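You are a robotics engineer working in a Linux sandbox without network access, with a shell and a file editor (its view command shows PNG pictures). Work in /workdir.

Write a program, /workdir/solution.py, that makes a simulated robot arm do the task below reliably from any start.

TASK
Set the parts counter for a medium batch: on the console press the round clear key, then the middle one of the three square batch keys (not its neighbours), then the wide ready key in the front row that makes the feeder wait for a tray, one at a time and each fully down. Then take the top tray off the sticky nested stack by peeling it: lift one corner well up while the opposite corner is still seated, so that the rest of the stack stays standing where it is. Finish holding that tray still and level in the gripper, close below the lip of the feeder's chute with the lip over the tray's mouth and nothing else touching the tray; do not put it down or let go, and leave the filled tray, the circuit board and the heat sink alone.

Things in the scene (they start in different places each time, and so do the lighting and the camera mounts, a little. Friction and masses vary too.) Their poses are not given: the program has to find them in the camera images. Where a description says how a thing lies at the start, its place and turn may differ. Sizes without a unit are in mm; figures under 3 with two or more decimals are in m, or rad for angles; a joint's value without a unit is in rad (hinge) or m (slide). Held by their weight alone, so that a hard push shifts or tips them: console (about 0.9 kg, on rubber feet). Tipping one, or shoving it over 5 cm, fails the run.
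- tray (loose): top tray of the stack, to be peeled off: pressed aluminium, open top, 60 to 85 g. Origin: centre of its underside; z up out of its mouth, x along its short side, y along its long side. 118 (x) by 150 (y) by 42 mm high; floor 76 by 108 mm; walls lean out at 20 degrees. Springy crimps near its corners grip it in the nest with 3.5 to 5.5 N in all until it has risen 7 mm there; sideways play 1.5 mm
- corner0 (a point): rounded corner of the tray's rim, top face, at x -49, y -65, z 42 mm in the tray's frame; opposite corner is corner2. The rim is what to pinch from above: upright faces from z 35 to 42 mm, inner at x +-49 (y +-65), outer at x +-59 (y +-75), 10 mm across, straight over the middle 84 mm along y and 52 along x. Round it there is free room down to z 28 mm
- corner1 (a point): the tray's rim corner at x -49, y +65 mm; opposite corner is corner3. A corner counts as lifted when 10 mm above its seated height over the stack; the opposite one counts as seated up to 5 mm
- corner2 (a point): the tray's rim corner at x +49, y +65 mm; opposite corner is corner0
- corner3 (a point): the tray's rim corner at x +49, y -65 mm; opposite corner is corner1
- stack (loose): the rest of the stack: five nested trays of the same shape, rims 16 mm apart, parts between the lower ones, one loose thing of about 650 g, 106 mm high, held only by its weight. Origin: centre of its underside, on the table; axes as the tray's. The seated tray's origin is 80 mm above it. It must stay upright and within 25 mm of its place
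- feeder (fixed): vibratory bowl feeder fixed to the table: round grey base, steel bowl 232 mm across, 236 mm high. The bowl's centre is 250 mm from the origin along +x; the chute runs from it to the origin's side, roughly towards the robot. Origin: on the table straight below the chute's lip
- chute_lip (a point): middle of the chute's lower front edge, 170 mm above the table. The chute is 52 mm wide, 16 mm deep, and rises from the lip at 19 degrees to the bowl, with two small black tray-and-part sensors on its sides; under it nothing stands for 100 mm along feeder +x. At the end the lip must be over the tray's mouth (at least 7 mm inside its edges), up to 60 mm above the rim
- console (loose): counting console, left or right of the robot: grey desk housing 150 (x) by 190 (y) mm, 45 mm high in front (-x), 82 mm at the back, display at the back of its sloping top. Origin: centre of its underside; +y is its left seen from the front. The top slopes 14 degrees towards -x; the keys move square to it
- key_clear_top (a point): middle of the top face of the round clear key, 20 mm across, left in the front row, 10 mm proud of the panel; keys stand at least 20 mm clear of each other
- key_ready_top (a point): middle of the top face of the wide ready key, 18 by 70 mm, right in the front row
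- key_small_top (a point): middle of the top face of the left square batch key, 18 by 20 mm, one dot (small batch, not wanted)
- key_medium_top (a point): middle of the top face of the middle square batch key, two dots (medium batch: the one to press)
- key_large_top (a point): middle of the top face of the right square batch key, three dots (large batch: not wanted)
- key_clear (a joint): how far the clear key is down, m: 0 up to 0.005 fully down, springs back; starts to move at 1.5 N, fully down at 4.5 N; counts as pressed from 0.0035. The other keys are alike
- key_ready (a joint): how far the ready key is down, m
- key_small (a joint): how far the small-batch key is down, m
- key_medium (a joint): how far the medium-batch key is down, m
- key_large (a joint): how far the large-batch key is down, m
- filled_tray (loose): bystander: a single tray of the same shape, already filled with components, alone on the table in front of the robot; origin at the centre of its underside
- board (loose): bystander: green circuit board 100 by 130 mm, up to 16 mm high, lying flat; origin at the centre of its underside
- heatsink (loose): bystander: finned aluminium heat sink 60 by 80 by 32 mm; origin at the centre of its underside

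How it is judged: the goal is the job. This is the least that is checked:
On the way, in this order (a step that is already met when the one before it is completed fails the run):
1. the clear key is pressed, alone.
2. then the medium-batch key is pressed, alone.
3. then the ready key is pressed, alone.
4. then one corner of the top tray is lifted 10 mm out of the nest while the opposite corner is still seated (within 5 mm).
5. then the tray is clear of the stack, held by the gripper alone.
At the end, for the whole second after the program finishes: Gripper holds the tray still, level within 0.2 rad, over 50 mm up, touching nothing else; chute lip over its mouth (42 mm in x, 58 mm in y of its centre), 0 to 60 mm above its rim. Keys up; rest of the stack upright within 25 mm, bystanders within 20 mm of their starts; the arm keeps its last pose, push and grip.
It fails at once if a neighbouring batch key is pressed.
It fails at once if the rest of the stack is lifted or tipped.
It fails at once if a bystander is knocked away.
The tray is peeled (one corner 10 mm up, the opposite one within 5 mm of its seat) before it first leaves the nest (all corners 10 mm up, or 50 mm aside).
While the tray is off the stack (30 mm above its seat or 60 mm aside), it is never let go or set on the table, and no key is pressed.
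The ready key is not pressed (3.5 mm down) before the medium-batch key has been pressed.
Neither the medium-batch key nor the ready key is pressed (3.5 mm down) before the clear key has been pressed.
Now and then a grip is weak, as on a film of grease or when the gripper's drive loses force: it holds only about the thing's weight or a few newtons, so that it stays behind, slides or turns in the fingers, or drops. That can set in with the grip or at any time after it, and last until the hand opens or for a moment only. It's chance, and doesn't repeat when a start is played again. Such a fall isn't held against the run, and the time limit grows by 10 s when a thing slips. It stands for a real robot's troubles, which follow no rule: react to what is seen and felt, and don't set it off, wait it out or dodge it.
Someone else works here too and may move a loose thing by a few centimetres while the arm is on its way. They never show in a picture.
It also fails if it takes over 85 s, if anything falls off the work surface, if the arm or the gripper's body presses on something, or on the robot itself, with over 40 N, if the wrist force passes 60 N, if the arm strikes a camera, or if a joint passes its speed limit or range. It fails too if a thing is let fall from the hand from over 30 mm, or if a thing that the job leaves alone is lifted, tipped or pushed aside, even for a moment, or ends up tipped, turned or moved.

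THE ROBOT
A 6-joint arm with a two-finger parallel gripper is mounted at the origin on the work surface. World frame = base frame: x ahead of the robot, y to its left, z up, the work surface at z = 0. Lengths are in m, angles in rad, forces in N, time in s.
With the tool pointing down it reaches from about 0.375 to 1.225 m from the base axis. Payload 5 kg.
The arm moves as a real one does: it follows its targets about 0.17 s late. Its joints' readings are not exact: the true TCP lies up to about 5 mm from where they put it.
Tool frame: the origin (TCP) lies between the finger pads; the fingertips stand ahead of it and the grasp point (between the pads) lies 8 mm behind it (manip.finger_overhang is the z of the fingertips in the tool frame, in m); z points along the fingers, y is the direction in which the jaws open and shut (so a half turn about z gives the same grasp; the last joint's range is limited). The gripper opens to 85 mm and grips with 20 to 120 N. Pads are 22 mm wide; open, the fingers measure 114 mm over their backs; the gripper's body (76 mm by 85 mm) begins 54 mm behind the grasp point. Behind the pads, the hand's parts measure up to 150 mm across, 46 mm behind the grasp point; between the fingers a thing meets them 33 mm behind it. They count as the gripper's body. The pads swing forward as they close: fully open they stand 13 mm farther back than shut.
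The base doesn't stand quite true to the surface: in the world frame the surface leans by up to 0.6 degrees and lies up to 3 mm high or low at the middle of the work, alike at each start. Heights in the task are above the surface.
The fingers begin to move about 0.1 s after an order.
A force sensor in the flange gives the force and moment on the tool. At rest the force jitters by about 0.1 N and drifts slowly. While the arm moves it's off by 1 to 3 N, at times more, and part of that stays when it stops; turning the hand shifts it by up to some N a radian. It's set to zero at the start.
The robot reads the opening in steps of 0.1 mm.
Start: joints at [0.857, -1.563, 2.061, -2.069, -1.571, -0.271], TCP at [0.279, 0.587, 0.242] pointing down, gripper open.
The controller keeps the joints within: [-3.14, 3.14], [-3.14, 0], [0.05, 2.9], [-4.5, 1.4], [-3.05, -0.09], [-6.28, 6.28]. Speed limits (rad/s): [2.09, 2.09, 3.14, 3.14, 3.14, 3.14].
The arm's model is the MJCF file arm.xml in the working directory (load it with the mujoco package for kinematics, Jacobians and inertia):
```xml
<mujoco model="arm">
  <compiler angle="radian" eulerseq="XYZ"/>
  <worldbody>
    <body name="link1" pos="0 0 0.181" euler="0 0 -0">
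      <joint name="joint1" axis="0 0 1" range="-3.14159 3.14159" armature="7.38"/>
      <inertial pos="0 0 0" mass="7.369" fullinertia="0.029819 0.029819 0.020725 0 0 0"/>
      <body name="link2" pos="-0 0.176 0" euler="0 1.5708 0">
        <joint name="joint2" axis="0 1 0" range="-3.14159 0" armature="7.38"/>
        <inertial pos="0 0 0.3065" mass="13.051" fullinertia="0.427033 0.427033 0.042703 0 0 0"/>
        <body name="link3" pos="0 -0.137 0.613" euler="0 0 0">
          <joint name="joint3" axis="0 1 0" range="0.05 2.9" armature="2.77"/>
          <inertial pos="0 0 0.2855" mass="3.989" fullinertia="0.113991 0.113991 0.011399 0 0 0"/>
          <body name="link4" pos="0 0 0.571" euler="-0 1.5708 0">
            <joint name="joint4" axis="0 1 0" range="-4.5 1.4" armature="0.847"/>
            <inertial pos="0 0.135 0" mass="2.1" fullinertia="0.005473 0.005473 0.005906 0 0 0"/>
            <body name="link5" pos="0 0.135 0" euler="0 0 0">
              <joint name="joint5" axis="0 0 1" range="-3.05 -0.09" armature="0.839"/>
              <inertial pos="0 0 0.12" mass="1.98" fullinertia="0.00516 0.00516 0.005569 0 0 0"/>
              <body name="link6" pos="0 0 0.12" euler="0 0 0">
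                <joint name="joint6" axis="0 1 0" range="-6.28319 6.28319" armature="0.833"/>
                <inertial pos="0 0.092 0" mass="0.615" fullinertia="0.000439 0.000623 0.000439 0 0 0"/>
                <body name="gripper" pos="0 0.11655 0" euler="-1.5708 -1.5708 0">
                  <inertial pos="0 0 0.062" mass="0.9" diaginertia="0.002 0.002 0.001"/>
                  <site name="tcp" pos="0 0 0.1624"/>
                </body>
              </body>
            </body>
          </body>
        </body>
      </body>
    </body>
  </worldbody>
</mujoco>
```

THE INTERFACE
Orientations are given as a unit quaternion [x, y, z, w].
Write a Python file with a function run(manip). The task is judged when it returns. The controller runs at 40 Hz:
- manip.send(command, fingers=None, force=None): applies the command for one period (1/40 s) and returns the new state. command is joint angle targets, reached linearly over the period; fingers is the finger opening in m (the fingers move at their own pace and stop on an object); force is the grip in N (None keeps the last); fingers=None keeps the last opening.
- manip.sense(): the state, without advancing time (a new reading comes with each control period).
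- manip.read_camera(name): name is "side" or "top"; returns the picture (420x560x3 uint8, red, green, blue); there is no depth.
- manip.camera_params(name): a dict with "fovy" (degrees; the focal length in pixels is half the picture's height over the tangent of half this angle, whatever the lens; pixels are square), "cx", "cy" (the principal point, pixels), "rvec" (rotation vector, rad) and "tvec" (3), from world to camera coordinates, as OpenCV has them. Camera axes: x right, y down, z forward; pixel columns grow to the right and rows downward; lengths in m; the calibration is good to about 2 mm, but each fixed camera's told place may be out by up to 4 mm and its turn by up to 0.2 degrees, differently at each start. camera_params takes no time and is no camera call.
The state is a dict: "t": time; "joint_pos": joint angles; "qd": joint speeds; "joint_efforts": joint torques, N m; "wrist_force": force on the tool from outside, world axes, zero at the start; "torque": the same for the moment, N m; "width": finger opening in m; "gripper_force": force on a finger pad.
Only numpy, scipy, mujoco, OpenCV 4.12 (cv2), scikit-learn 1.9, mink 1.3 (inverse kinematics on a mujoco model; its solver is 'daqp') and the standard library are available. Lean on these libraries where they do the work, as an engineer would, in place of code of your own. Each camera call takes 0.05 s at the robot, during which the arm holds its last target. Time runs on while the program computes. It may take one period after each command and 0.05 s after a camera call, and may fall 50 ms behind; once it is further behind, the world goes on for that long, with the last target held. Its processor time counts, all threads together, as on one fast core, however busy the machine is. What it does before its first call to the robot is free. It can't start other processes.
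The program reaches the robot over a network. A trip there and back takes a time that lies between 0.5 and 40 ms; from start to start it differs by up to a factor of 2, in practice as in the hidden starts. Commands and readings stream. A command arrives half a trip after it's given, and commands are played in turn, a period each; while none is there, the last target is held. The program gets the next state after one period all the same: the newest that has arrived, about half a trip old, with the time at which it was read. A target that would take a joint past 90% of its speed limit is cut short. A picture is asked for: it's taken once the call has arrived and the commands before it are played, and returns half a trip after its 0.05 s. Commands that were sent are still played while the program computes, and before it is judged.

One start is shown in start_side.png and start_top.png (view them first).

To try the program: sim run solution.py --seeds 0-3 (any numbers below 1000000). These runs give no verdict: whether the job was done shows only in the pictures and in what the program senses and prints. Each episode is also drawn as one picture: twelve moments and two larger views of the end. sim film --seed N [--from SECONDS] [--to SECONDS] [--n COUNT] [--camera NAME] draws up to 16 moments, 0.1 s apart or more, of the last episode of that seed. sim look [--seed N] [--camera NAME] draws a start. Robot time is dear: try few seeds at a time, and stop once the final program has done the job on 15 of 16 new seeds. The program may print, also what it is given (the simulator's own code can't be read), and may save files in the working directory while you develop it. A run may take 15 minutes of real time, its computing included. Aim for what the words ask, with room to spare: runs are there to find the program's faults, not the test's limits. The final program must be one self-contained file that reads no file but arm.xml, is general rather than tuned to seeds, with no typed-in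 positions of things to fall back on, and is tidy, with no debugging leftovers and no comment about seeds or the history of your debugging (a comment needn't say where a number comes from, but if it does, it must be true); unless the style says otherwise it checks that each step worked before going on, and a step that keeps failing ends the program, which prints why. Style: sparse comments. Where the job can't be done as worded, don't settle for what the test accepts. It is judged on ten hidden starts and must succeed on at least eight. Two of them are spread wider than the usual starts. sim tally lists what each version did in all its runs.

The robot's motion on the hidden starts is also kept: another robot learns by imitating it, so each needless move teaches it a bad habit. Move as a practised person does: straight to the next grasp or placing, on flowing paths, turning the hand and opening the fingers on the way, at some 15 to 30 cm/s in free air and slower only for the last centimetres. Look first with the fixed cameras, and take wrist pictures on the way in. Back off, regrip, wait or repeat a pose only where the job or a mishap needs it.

View /workdir/start_side.png

View /workdir/start_top.png

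```bash
cd /workdir; ls -la; sim --help; nproc; python -V
```

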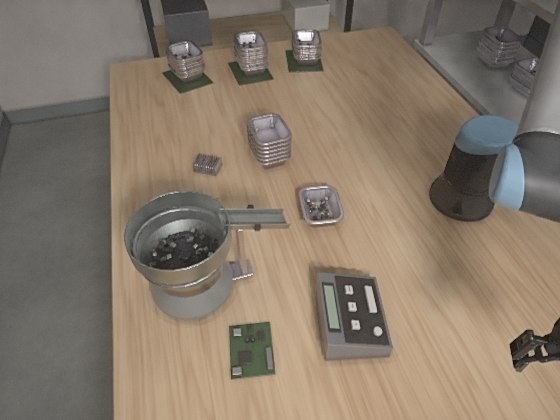

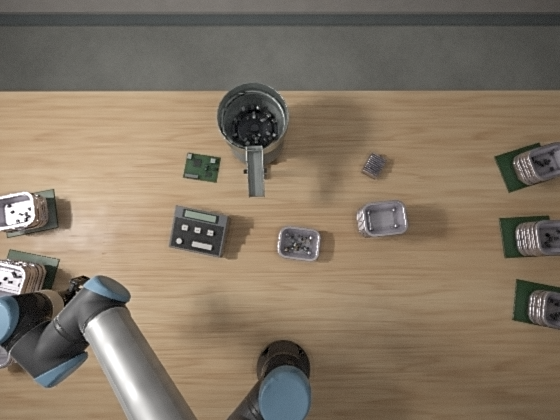

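```text
total 616
drwxr-xr-x  3 agent agent   4096 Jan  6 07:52 .
drwxr-xr-x 23 root  root    4096 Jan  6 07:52 ..
-rw-r--r--  1 agent agent   1916 Jan  1  1970 arm.xml
drwxr-xr-x  2 agent agent   4096 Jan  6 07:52 pics
-rw-r--r--  1 agent agent 298730 Jan  1  1970 start_side.png
-rw-r--r--  1 agent agent 313730 Jan  1  1970 start_top.png
usage: sim [-h] {run,look,film,tally} ...

positional arguments:
  {run,look,film,tally}

options:
  -h, --help            show this help message and exit
4
Python 3.13.15
```

```bash
cd /workdir; for c in run look film tally; do sim $c --help; done; ls pics; python -c "import matplotlib; print('mpl')"; pip list 2>/dev/null
```

```bash
cd /workdir; time sim look --seed 1; ls pics
```

```text
usage: sim run [-h] [--seeds SEEDS] [--film] program

positional arguments:
  program

options:
  -h, --help     show this help message and exit
  --seeds SEEDS
  --film
usage: sim look [-h] [--seed SEED] [--camera CAMERA]

options:
  -h, --help       show this help message and exit
  --seed SEED
  --camera CAMERA
usage: sim film [-h] [--seed SEED] [--from START] [--to STOP] [--n N]
                [--camera CAMERA]

options:
  -h, --help       show this help message and exit
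  --seed SEED
  --from START
  --to STOP
  --n N
  --camera CAMERA
usage: sim tally [-h] [program]

positional arguments:
  program

options:
  -h, --help  show this help message and exit
Traceback (most recent call last):
  File "<string>", line 1, in <module>
    import matplotlib; print('mpl')
    ^^^^^^^^^^^^^^^^^
ModuleNotFoundError: No module named 'matplotlib'
```

```text
picture: /workdir/pics/look_1.png
look_1.png

real	0m19.264s
user	0m0.047s
sys	0m0.023s
```

View /workdir/pics/look_1.png

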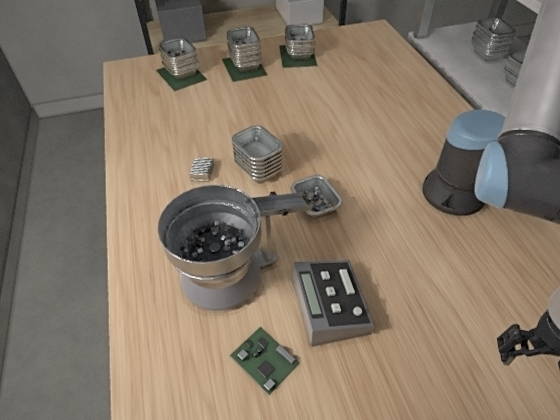

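```bash
cd /workdir; mkdir -p data; cat > grab.py <<'E'
import numpy as np, pickle, time, os
def run(manip):
    d={'s':manip.sense(),'fo':manip.finger_overhang}
    for c in ('top','side'):
        d[c]=[manip.read_camera(c) for _ in range(2)]
        d[c+'_p']=manip.camera_params(c)
    n=len(os.listdir('data'))
    import hashlib
    h=hashlib.md5(d['top'][0].tobytes()).hexdigest()[:6]
    pickle.dump(d,open(f'data/g_{h}.pkl','wb'))
    print(h,d['s'],d['fo'],d['top_p'],d['side_p'],[a for a in dir(manip) if a[0]!='_'])
E
time sim run grab.py --seeds 0-11; ls data pics
```

```text
seed 0: ran (1.52 s)
  peaks (forces smoothed over 0.04 s; joint_speed as a share of its limit): {'wrist_N': 0.04, 'joint_speed': 0.0}
  printed:
    b8955c {'t': 0.0, 'joint_pos': array([ 0.8569989 , -1.56330046,  2.06120207, -2.06879957, -1.57079914,
           -0.27100292]), 'qd': array([ 0.00182245, -0.00105281, -0.00383719, -0.00153958, -0.00307918,
           -0.00029744]), 'joint_efforts': array([-4.35920478e-01, -4.16780224e+01, -4.15267310e+01, -4.14746000e+00,
           -4.48911406e-03,  7.72399836e-03]), 'wrist_force': array([0., 0., 0.]), 'torque': array([-3.35537325e-05, -4.72111736e-04,  2.85585299e-04]), 'gripper_force': 0.0, 'width': 0.085351} 0.011 {'fovy': 64.13135701274983, 'cx': 277.3794265511387, 'cy': 207.37916978885787, 'rvec': array([ 2.140035  , -2.15165942,  0.16892463]), 'tvec': array([0.00563007, 0.57806348, 1.17433795])} {'fovy': 51.60013329495654, 'cx': 279.276687272464, 'cy': 209.15572977652715, 'rvec': array([ 0.32986074,  2.81279056, -1.09015282]), 'tvec': array([ 0.54868635, -0.01441637,  1.33121104])} ['MotionError', 'camera_params', 'finger_overhang', 'read_camera', 'send', 'sense']
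seed 1: ran (1.52 s)
  peaks (forces smoothed over 0.04 s; joint_speed as a share of its limit): {'wrist_N': 0.04, 'joint_speed': 0.0}
  printed:
    5f7af4 {'t': 0.0, 'joint_pos': array([ 0.8570003 , -1.56329919,  2.06120013, -2.06880096, -1.57079874,
           -0.27099923]), 'qd': array([-0.00067652,  0.00070879, -0.0033042 , -0.00018598,  0.00387469,
            0.00285569]), 'joint_efforts': array([-4.31740962e-01, -4.17032959e+01, -4.15171918e+01, -4.14459774e+00,
            1.68087672e-02,  1.79626685e-02]), 'wrist_force': array([0., 0., 0.]), 'torque': array([0.00547204, 0.00364782, 0.00206193]), 'gripper_force': 0.0, 'width': 0.085351} 0.011 {'fovy': 64.13135701274983, 'cx': 277.3794265511387, 'cy': 207.37916978885787, 'rvec': array([ 2.11824797, -2.16082109,  0.17387373]), 'tvec': array([0.02659719, 0.57660644, 1.19421105])} {'fovy': 51.60013329495654, 'cx': 279.276687272464, 'cy': 209.15572977652715, 'rvec': array([ 0.39836516,  2.82093991, -1.08819744]), 'tvec': array([ 0.53966199, -0.04987372,  1.35219793])} ['MotionError', 'camera_params', 'finger_overhang', 'read_camera', 'send', 'sense']
seed 2: ran (1.52 s)
  peaks (forces smoothed over 0.04 s; joint_speed as a share of its limit): {'wrist_N': 0.04, 'joint_speed': 0.0}
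  printed:
    6920d5 {'t': 0.0, 'joint_pos': array([ 0.85700218, -1.56329914,  2.06120102, -2.0687997 , -1.57080026,
           -0.2709981 ]), 'qd': array([-0.00112717, -0.00154743,  0.00207971,  0.00126826,  0.00212368,
           -0.00295463]), 'joint_efforts': array([-4.35851240e-01, -4.17202850e+01, -4.15274842e+01, -4.14784422e+00,
           -2.74027229e-03, -1.38687057e-02]), 'wrist_force': array([0., 0., 0.]), 'torque': array([-8.40020758e-05,  7.94968366e-04,  5.99480439e-04]), 'gripper_force': 0.0, 'width': 0.085351} 0.011 {'fovy': 64.13135701274983, 'cx': 277.3794265511387, 'cy': 207.37916978885787, 'rvec': array([ 2.17390208, -2.13630463,  0.19871381]), 'tvec': array([-0.00756302,  0.58064017,  1.1992034 ])} {'fovy': 51.60013329495654, 'cx': 279.276687272464, 'cy': 209.15572977652715, 'rvec': array([ 0.31283017,  2.83603603, -1.08396129]), 'tvec': array([ 0.56685133, -0.01303248,  1.35676749])} ['MotionError', 'camera_params', 'finger_overhang', 'read_camera', 'send', 'sense']
seed 3: ran (1.52 s)
  peaks (forces smoothed over 0.04 s; joint_speed as a share of its limit): {'wrist_N': 0.04, 'joint_speed': 0.0}
  printed:
    8ba237 {'t': 0.0, 'joint_pos': array([ 0.85700082, -1.56329939,  2.06119963, -2.06879986, -1.57079686,
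           -0.27099996]), 'qd': array([-0.00172229,  0.00187733,  0.00017717,  0.00198761, -0.00077988,
           -0.002106  ]), 'joint_efforts': array([-4.51982469e-01, -4.17488284e+01, -4.15318262e+01, -4.12622131e+00,
            6.35465838e-03, -2.74931429e-03]), 'wrist_force': array([0., 0., 0.]), 'torque': array([-0.00430784,  0.00067473,  0.00328397]), 'gripper_force': 0.0, 'width': 0.085351} 0.011 {'fovy': 64.13135701274983, 'cx': 277.3794265511387, 'cy': 207.37916978885787, 'rvec': array([ 2.17873248, -2.12957715,  0.12775822]), 'tvec': array([0.01807138, 0.55880522, 1.21469526])} {'fovy': 51.60013329495654, 'cx': 279.276687272464, 'cy': 209.15572977652715, 'rvec': array([ 0.32598771,  2.80484886, -1.1299013 ]), 'tvec': array([0.53635363, 0.00609168, 1.33701991])} ['MotionError', 'camera_params', 'finger_overhang', 'read_camera', 'send', 'sense']
seed 4: ran (1.52 s)
  peaks (forces smoothed over 0.04 s; joint_speed as a share of its limit): {'wrist_N': 0.04, 'joint_speed': 0.0}
  printed:
    80a2f4 {'t': 0.0, 'joint_pos': array([ 0.85700063, -1.56329913,  2.06120063, -2.06879874, -1.57079845,
           -0.27100006]), 'qd': array([-0.00037958,  0.00092749, -0.00124619, -0.00164863, -0.0017339 ,
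            0.00056216]), 'joint_efforts': array([-4.39212458e-01, -4.17352391e+01, -4.15319125e+01, -4.14020110e+00,
           -1.99767533e-02, -1.05322529e-02]), 'wrist_force': array([0., 0., 0.]), 'torque': array([ 0.00076418, -0.00142926,  0.00668826]), 'gripper_force': 0.0, 'width': 0.085351} 0.011 {'fovy': 64.13135701274983, 'cx': 277.3794265511387, 'cy': 207.37916978885787, 'rvec': array([ 2.14548298, -2.119252  ,  0.16089777]), 'tvec': array([0.01511378, 0.58085543, 1.19700489])} {'fovy': 51.60013329495654, 'cx': 279.276687272464, 'cy': 209.15572977652715, 'rvec': array([ 0.41921119,  2.79462434, -1.0725293 ]), 'tvec': array([ 0.51954087, -0.02823831,  1.365618  ])} ['MotionError', 'camera_params', 'finger_overhang', 'read_camera', 'send', 'sense']
seed 5: ran (1.52 s)
  peaks (forces smoothed over 0.04 s; joint_speed as a share of its limit): {'wrist_N': 0.04, 'joint_speed': 0.0}
  printed:
    bb9f00 {'t': 0.0, 'joint_pos': array([ 0.85700093, -1.56330061,  2.06120027, -2.06880199, -1.57079818,
           -0.27100181]), 'qd': array([ 0.00099733,  0.00388561, -0.0019801 , -0.00326095,  0.00104776,
           -0.00035426]), 'joint_efforts': array([-4.37306037e-01, -4.17705633e+01, -4.15512171e+01, -4.13131781e+00,
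           -2.51496462e-02,  8.98759670e-03]), 'wrist_force': array([0., 0., 0.]), 'torque': array([-0.00643672, -0.00226386, -0.00054914]), 'gripper_force': 0.0, 'width': 0.085351} 0.011 {'fovy': 64.13135701274983, 'cx': 277.3794265511387, 'cy': 207.37916978885787, 'rvec': array([ 2.1412722 , -2.1694531 ,  0.18128409]), 'tvec': array([0.01256356, 0.56847453, 1.19216069])} {'fovy': 51.60013329495654, 'cx': 279.276687272464, 'cy': 209.15572977652715, 'rvec': array([ 0.38115833,  2.82114681, -1.10889045]), 'tvec': array([ 0.53993938, -0.02058684,  1.34540017])} ['MotionError', 'camera_params', 'finger_overhang', 'read_camera', 'send', 'sense']
seed 6: ran (1.57 s, 0.05 s of it while the program computed)
  peaks (forces smoothed over 0.04 s; joint_speed as a share of its limit): {'wrist_N': 0.04, 'joint_speed': 0.0}
  printed:
    950467 {'t': 0.0, 'joint_pos': array([ 0.85699878, -1.56330084,  2.06120022, -2.06880046, -1.57080072,
           -0.27099835]), 'qd': array([-1.93818797e-03,  3.18741279e-03,  4.79142746e-05, -1.93396340e-03,
           -1.22370632e-03,  8.31761153e-04]), 'joint_efforts': array([-4.45205660e-01, -4.17372733e+01, -4.15287594e+01, -4.12213946e+00,
            1.57051225e-02,  8.63292069e-03]), 'wrist_force': array([0., 0., 0.]), 'torque': array([ 0.00079614, -0.00430755,  0.00297022]), 'gripper_force': 0.0, 'width': 0.085351} 0.011 {'fovy': 64.13135701274983, 'cx': 277.3794265511387, 'cy': 207.37916978885787, 'rvec': array([ 2.167728  , -2.14122645,  0.14988659]), 'tvec': array([-0.00597142,  0.58182405,  1.19570531])} {'fovy': 51.60013329495654, 'cx': 279.276687272464, 'cy': 209.15572977652715, 'rvec': array([ 0.35252511,  2.79382399, -1.10258129]), 'tvec': array([0.53025198, 0.00437019, 1.3470398 ])} ['MotionError', 'camera_params', 'finger_overhang', 'read_camera', 'send', 'sense']
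seed 7: ran (1.52 s)
  peaks (forces smoothed over 0.04 s; joint_speed as a share of its limit): {'wrist_N': 0.04, 'joint_speed': 0.0}
  printed:
    756acc {'t': 0.0, 'joint_pos': array([ 0.85699929, -1.56329908,  2.06119992, -2.06880252, -1.57079844,
           -0.27100136]), 'qd': array([-1.42565007e-03,  2.08274693e-04, -2.73722206e-05,  2.89866454e-04,
            2.93047773e-03, -2.38631586e-03]), 'joint_efforts': array([-4.39712914e-01, -4.17155433e+01, -4.15443811e+01, -4.10375885e+00,
           -1.75083515e-02, -2.67887501e-02]), 'wrist_force': array([0., 0., 0.]), 'torque': array([ 0.00507613, -0.00176932, -0.00468681]), 'gripper_force': 0.0, 'width': 0.085351} 0.011 {'fovy': 64.13135701274983, 'cx': 277.3794265511387, 'cy': 207.37916978885787, 'rvec': array([ 2.16163915, -2.1022574 ,  0.16124653]), 'tvec': array([0.01199652, 0.57473589, 1.17682173])} {'fovy': 51.60013329495654, 'cx': 279.276687272464, 'cy': 209.15572977652715, 'rvec': array([ 0.41306501,  2.83510514, -1.05721914]), 'tvec': array([ 0.52549475, -0.06370683,  1.34007001])} ['MotionError', 'camera_params', 'finger_overhang', 'read_camera', 'send', 'sense']
seed 8: ran (1.52 s)
  peaks (forces smoothed over 0.04 s; joint_speed as a share of its limit): {'wrist_N': 0.04, 'joint_speed': 0.0}
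  printed:
    5212b4 {'t': 0.0, 'joint_pos': array([ 0.85700039, -1.56330004,  2.06119773, -2.06879891, -1.57079748,
           -0.27099791]), 'qd': array([-1.23364431e-03,  1.24252571e-03, -4.68202983e-05,  1.35701740e-05,
            6.62936345e-06,  5.84156327e-04]), 'joint_efforts': array([-4.42609791e-01, -4.17527729e+01, -4.15604209e+01, -4.10434427e+00,
           -2.23638477e-02, -6.75982884e-03]), 'wrist_force': array([0., 0., 0.]), 'torque': array([-0.00482548,  0.00168999,  0.00102472]), 'gripper_force': 0.0, 'width': 0.085351} 0.011 {'fovy': 64.13135701274983, 'cx': 277.3794265511387, 'cy': 207.37916978885787, 'rvec': array([ 2.19414044, -2.1381313 ,  0.17739016]), 'tvec': array([-0.01949953,  0.57567284,  1.19876767])} {'fovy': 51.60013329495654, 'cx': 279.276687272464, 'cy': 209.15572977652715, 'rvec': array([ 0.39219514,  2.80939628, -1.07704574]), 'tvec': array([ 0.53974621, -0.02747386,  1.37194331])} ['MotionError', 'camera_params', 'finger_overhang', 'read_camera', 'send', 'sense']
seed 9: ran (1.52 s)
  peaks (forces smoothed over 0.04 s; joint_speed as a share of its limit): {'wrist_N': 0.04, 'joint_speed': 0.0}
  printed:
    485bd7 {'t': 0.0, 'joint_pos': array([ 0.85700207, -1.56330115,  2.06120244, -2.06879721, -1.57080065,
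           -0.27099903]), 'qd': array([-0.00256592, -0.00107189, -0.00128272, -0.00026269,  0.00055179,
           -0.00202496]), 'joint_efforts': array([-4.51913214e-01, -4.17247118e+01, -4.15267666e+01, -4.15750612e+00,
           -2.16779001e-02,  2.52842417e-02]), 'wrist_force': array([0., 0., 0.]), 'torque': array([ 0.00104357, -0.00258601, -0.0024469 ]), 'gripper_force': 0.0, 'width': 0.085351} 0.011 {'fovy': 64.13135701274983, 'cx': 277.3794265511387, 'cy': 207.37916978885787, 'rvec': array([ 2.11380638, -2.168902  ,  0.17742944]), 'tvec': array([0.02395826, 0.58456416, 1.19686021])} {'fovy': 51.60013329495654, 'cx': 279.276687272464, 'cy': 209.15572977652715, 'rvec': array([ 0.32002378,  2.81602286, -1.0757884 ]), 'tvec': array([ 0.55583056, -0.02015723,  1.36177616])} ['MotionError', 'camera_params', 'finger_overhang', 'read_camera', 'send', 'sense']
seed 10: ran (1.52 s)
  peaks (forces smoothed over 0.04 s; joint_speed as a share of its limit): {'wrist_N': 0.04, 'joint_speed': 0.0}
  printed:
    9ce23e {'t': 0.0, 'joint_pos': array([ 0.85700028, -1.56329773,  2.06120025, -2.06879885, -1.57079805,
           -0.27100112]), 'qd': array([ 0.00118788,  0.00114164,  0.00202458, -0.00125331,  0.00083658,
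           -0.0001236 ]), 'joint_efforts': array([-4.51345555e-01, -4.17431656e+01, -4.15462781e+01, -4.12293623e+00,
            2.20292308e-02,  7.92468434e-04]), 'wrist_force': array([0., 0., 0.]), 'torque': array([-0.0045314 ,  0.00291753,  0.00248923]), 'gripper_force': 0.0, 'width': 0.085351} 0.011 {'fovy': 64.13135701274983, 'cx': 277.3794265511387, 'cy': 207.37916978885787, 'rvec': array([ 2.19805938, -2.14248412,  0.13445616]), 'tvec': array([-0.01601534,  0.55488258,  1.22630627])} {'fovy': 51.60013329495654, 'cx': 279.276687272464, 'cy': 209.15572977652715, 'rvec': array([ 0.32939174,  2.80714236, -1.07918969]), 'tvec': array([ 0.54828487, -0.00847893,  1.37821269])} ['MotionError', 'camera_params', 'finger_overhang', 'read_camera', 'send', 'sense']
seed 11: ran (1.52 s)
  peaks (forces smoothed over 0.04 s; joint_speed as a share of its limit): {'wrist_N': 0.04, 'joint_speed': 0.0}
  printed:
    d8e660 {'t': 0.0, 'joint_pos': array([ 0.85700198, -1.56329966,  2.06119828, -2.06880339, -1.57079802,
           -0.27099806]), 'qd': array([ 0.0015058 , -0.00088734, -0.00344478, -0.00308533, -0.00060286,
           -0.00111652]), 'joint_efforts': array([-4.53171906e-01, -4.17441734e+01, -4.15579744e+01, -4.10631958e+00,
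            4.94281158e-03, -4.07363953e-02]), 'wrist_force': array([0., 0., 0.]), 'torque': array([ 0.00296514, -0.00548028, -0.0048944 ]), 'gripper_force': 0.0, 'width': 0.085351} 0.011 {'fovy': 64.13135701274983, 'cx': 277.3794265511387, 'cy': 207.37916978885787, 'rvec': array([ 2.13019487, -2.14581789,  0.15089635]), 'tvec': array([0.02951083, 0.57559171, 1.2071027 ])} {'fovy': 51.60013329495654, 'cx': 279.276687272464, 'cy': 209.15572977652715, 'rvec': array([ 0.42705621,  2.81333772, -1.04251863]), 'tvec': array([ 0.51196139, -0.06096567,  1.37617947])} ['MotionError', 'camera_params', 'finger_overhang', 'read_camera', 'send', 'sense']
12 run
data:
g_485bd7.pkl
g_5212b4.pkl
g_5f7af4.pkl
g_6920d5.pkl
g_756acc.pkl
g_80a2f4.pkl
g_8ba237.pkl
g_950467.pkl
g_9ce23e.pkl
g_b8955c.pkl
g_bb9f00.pkl
g_d8e660.pkl

pics:
look_1.png

real	0m49.339s
user	0m0.047s
sys	0m0.115s
```

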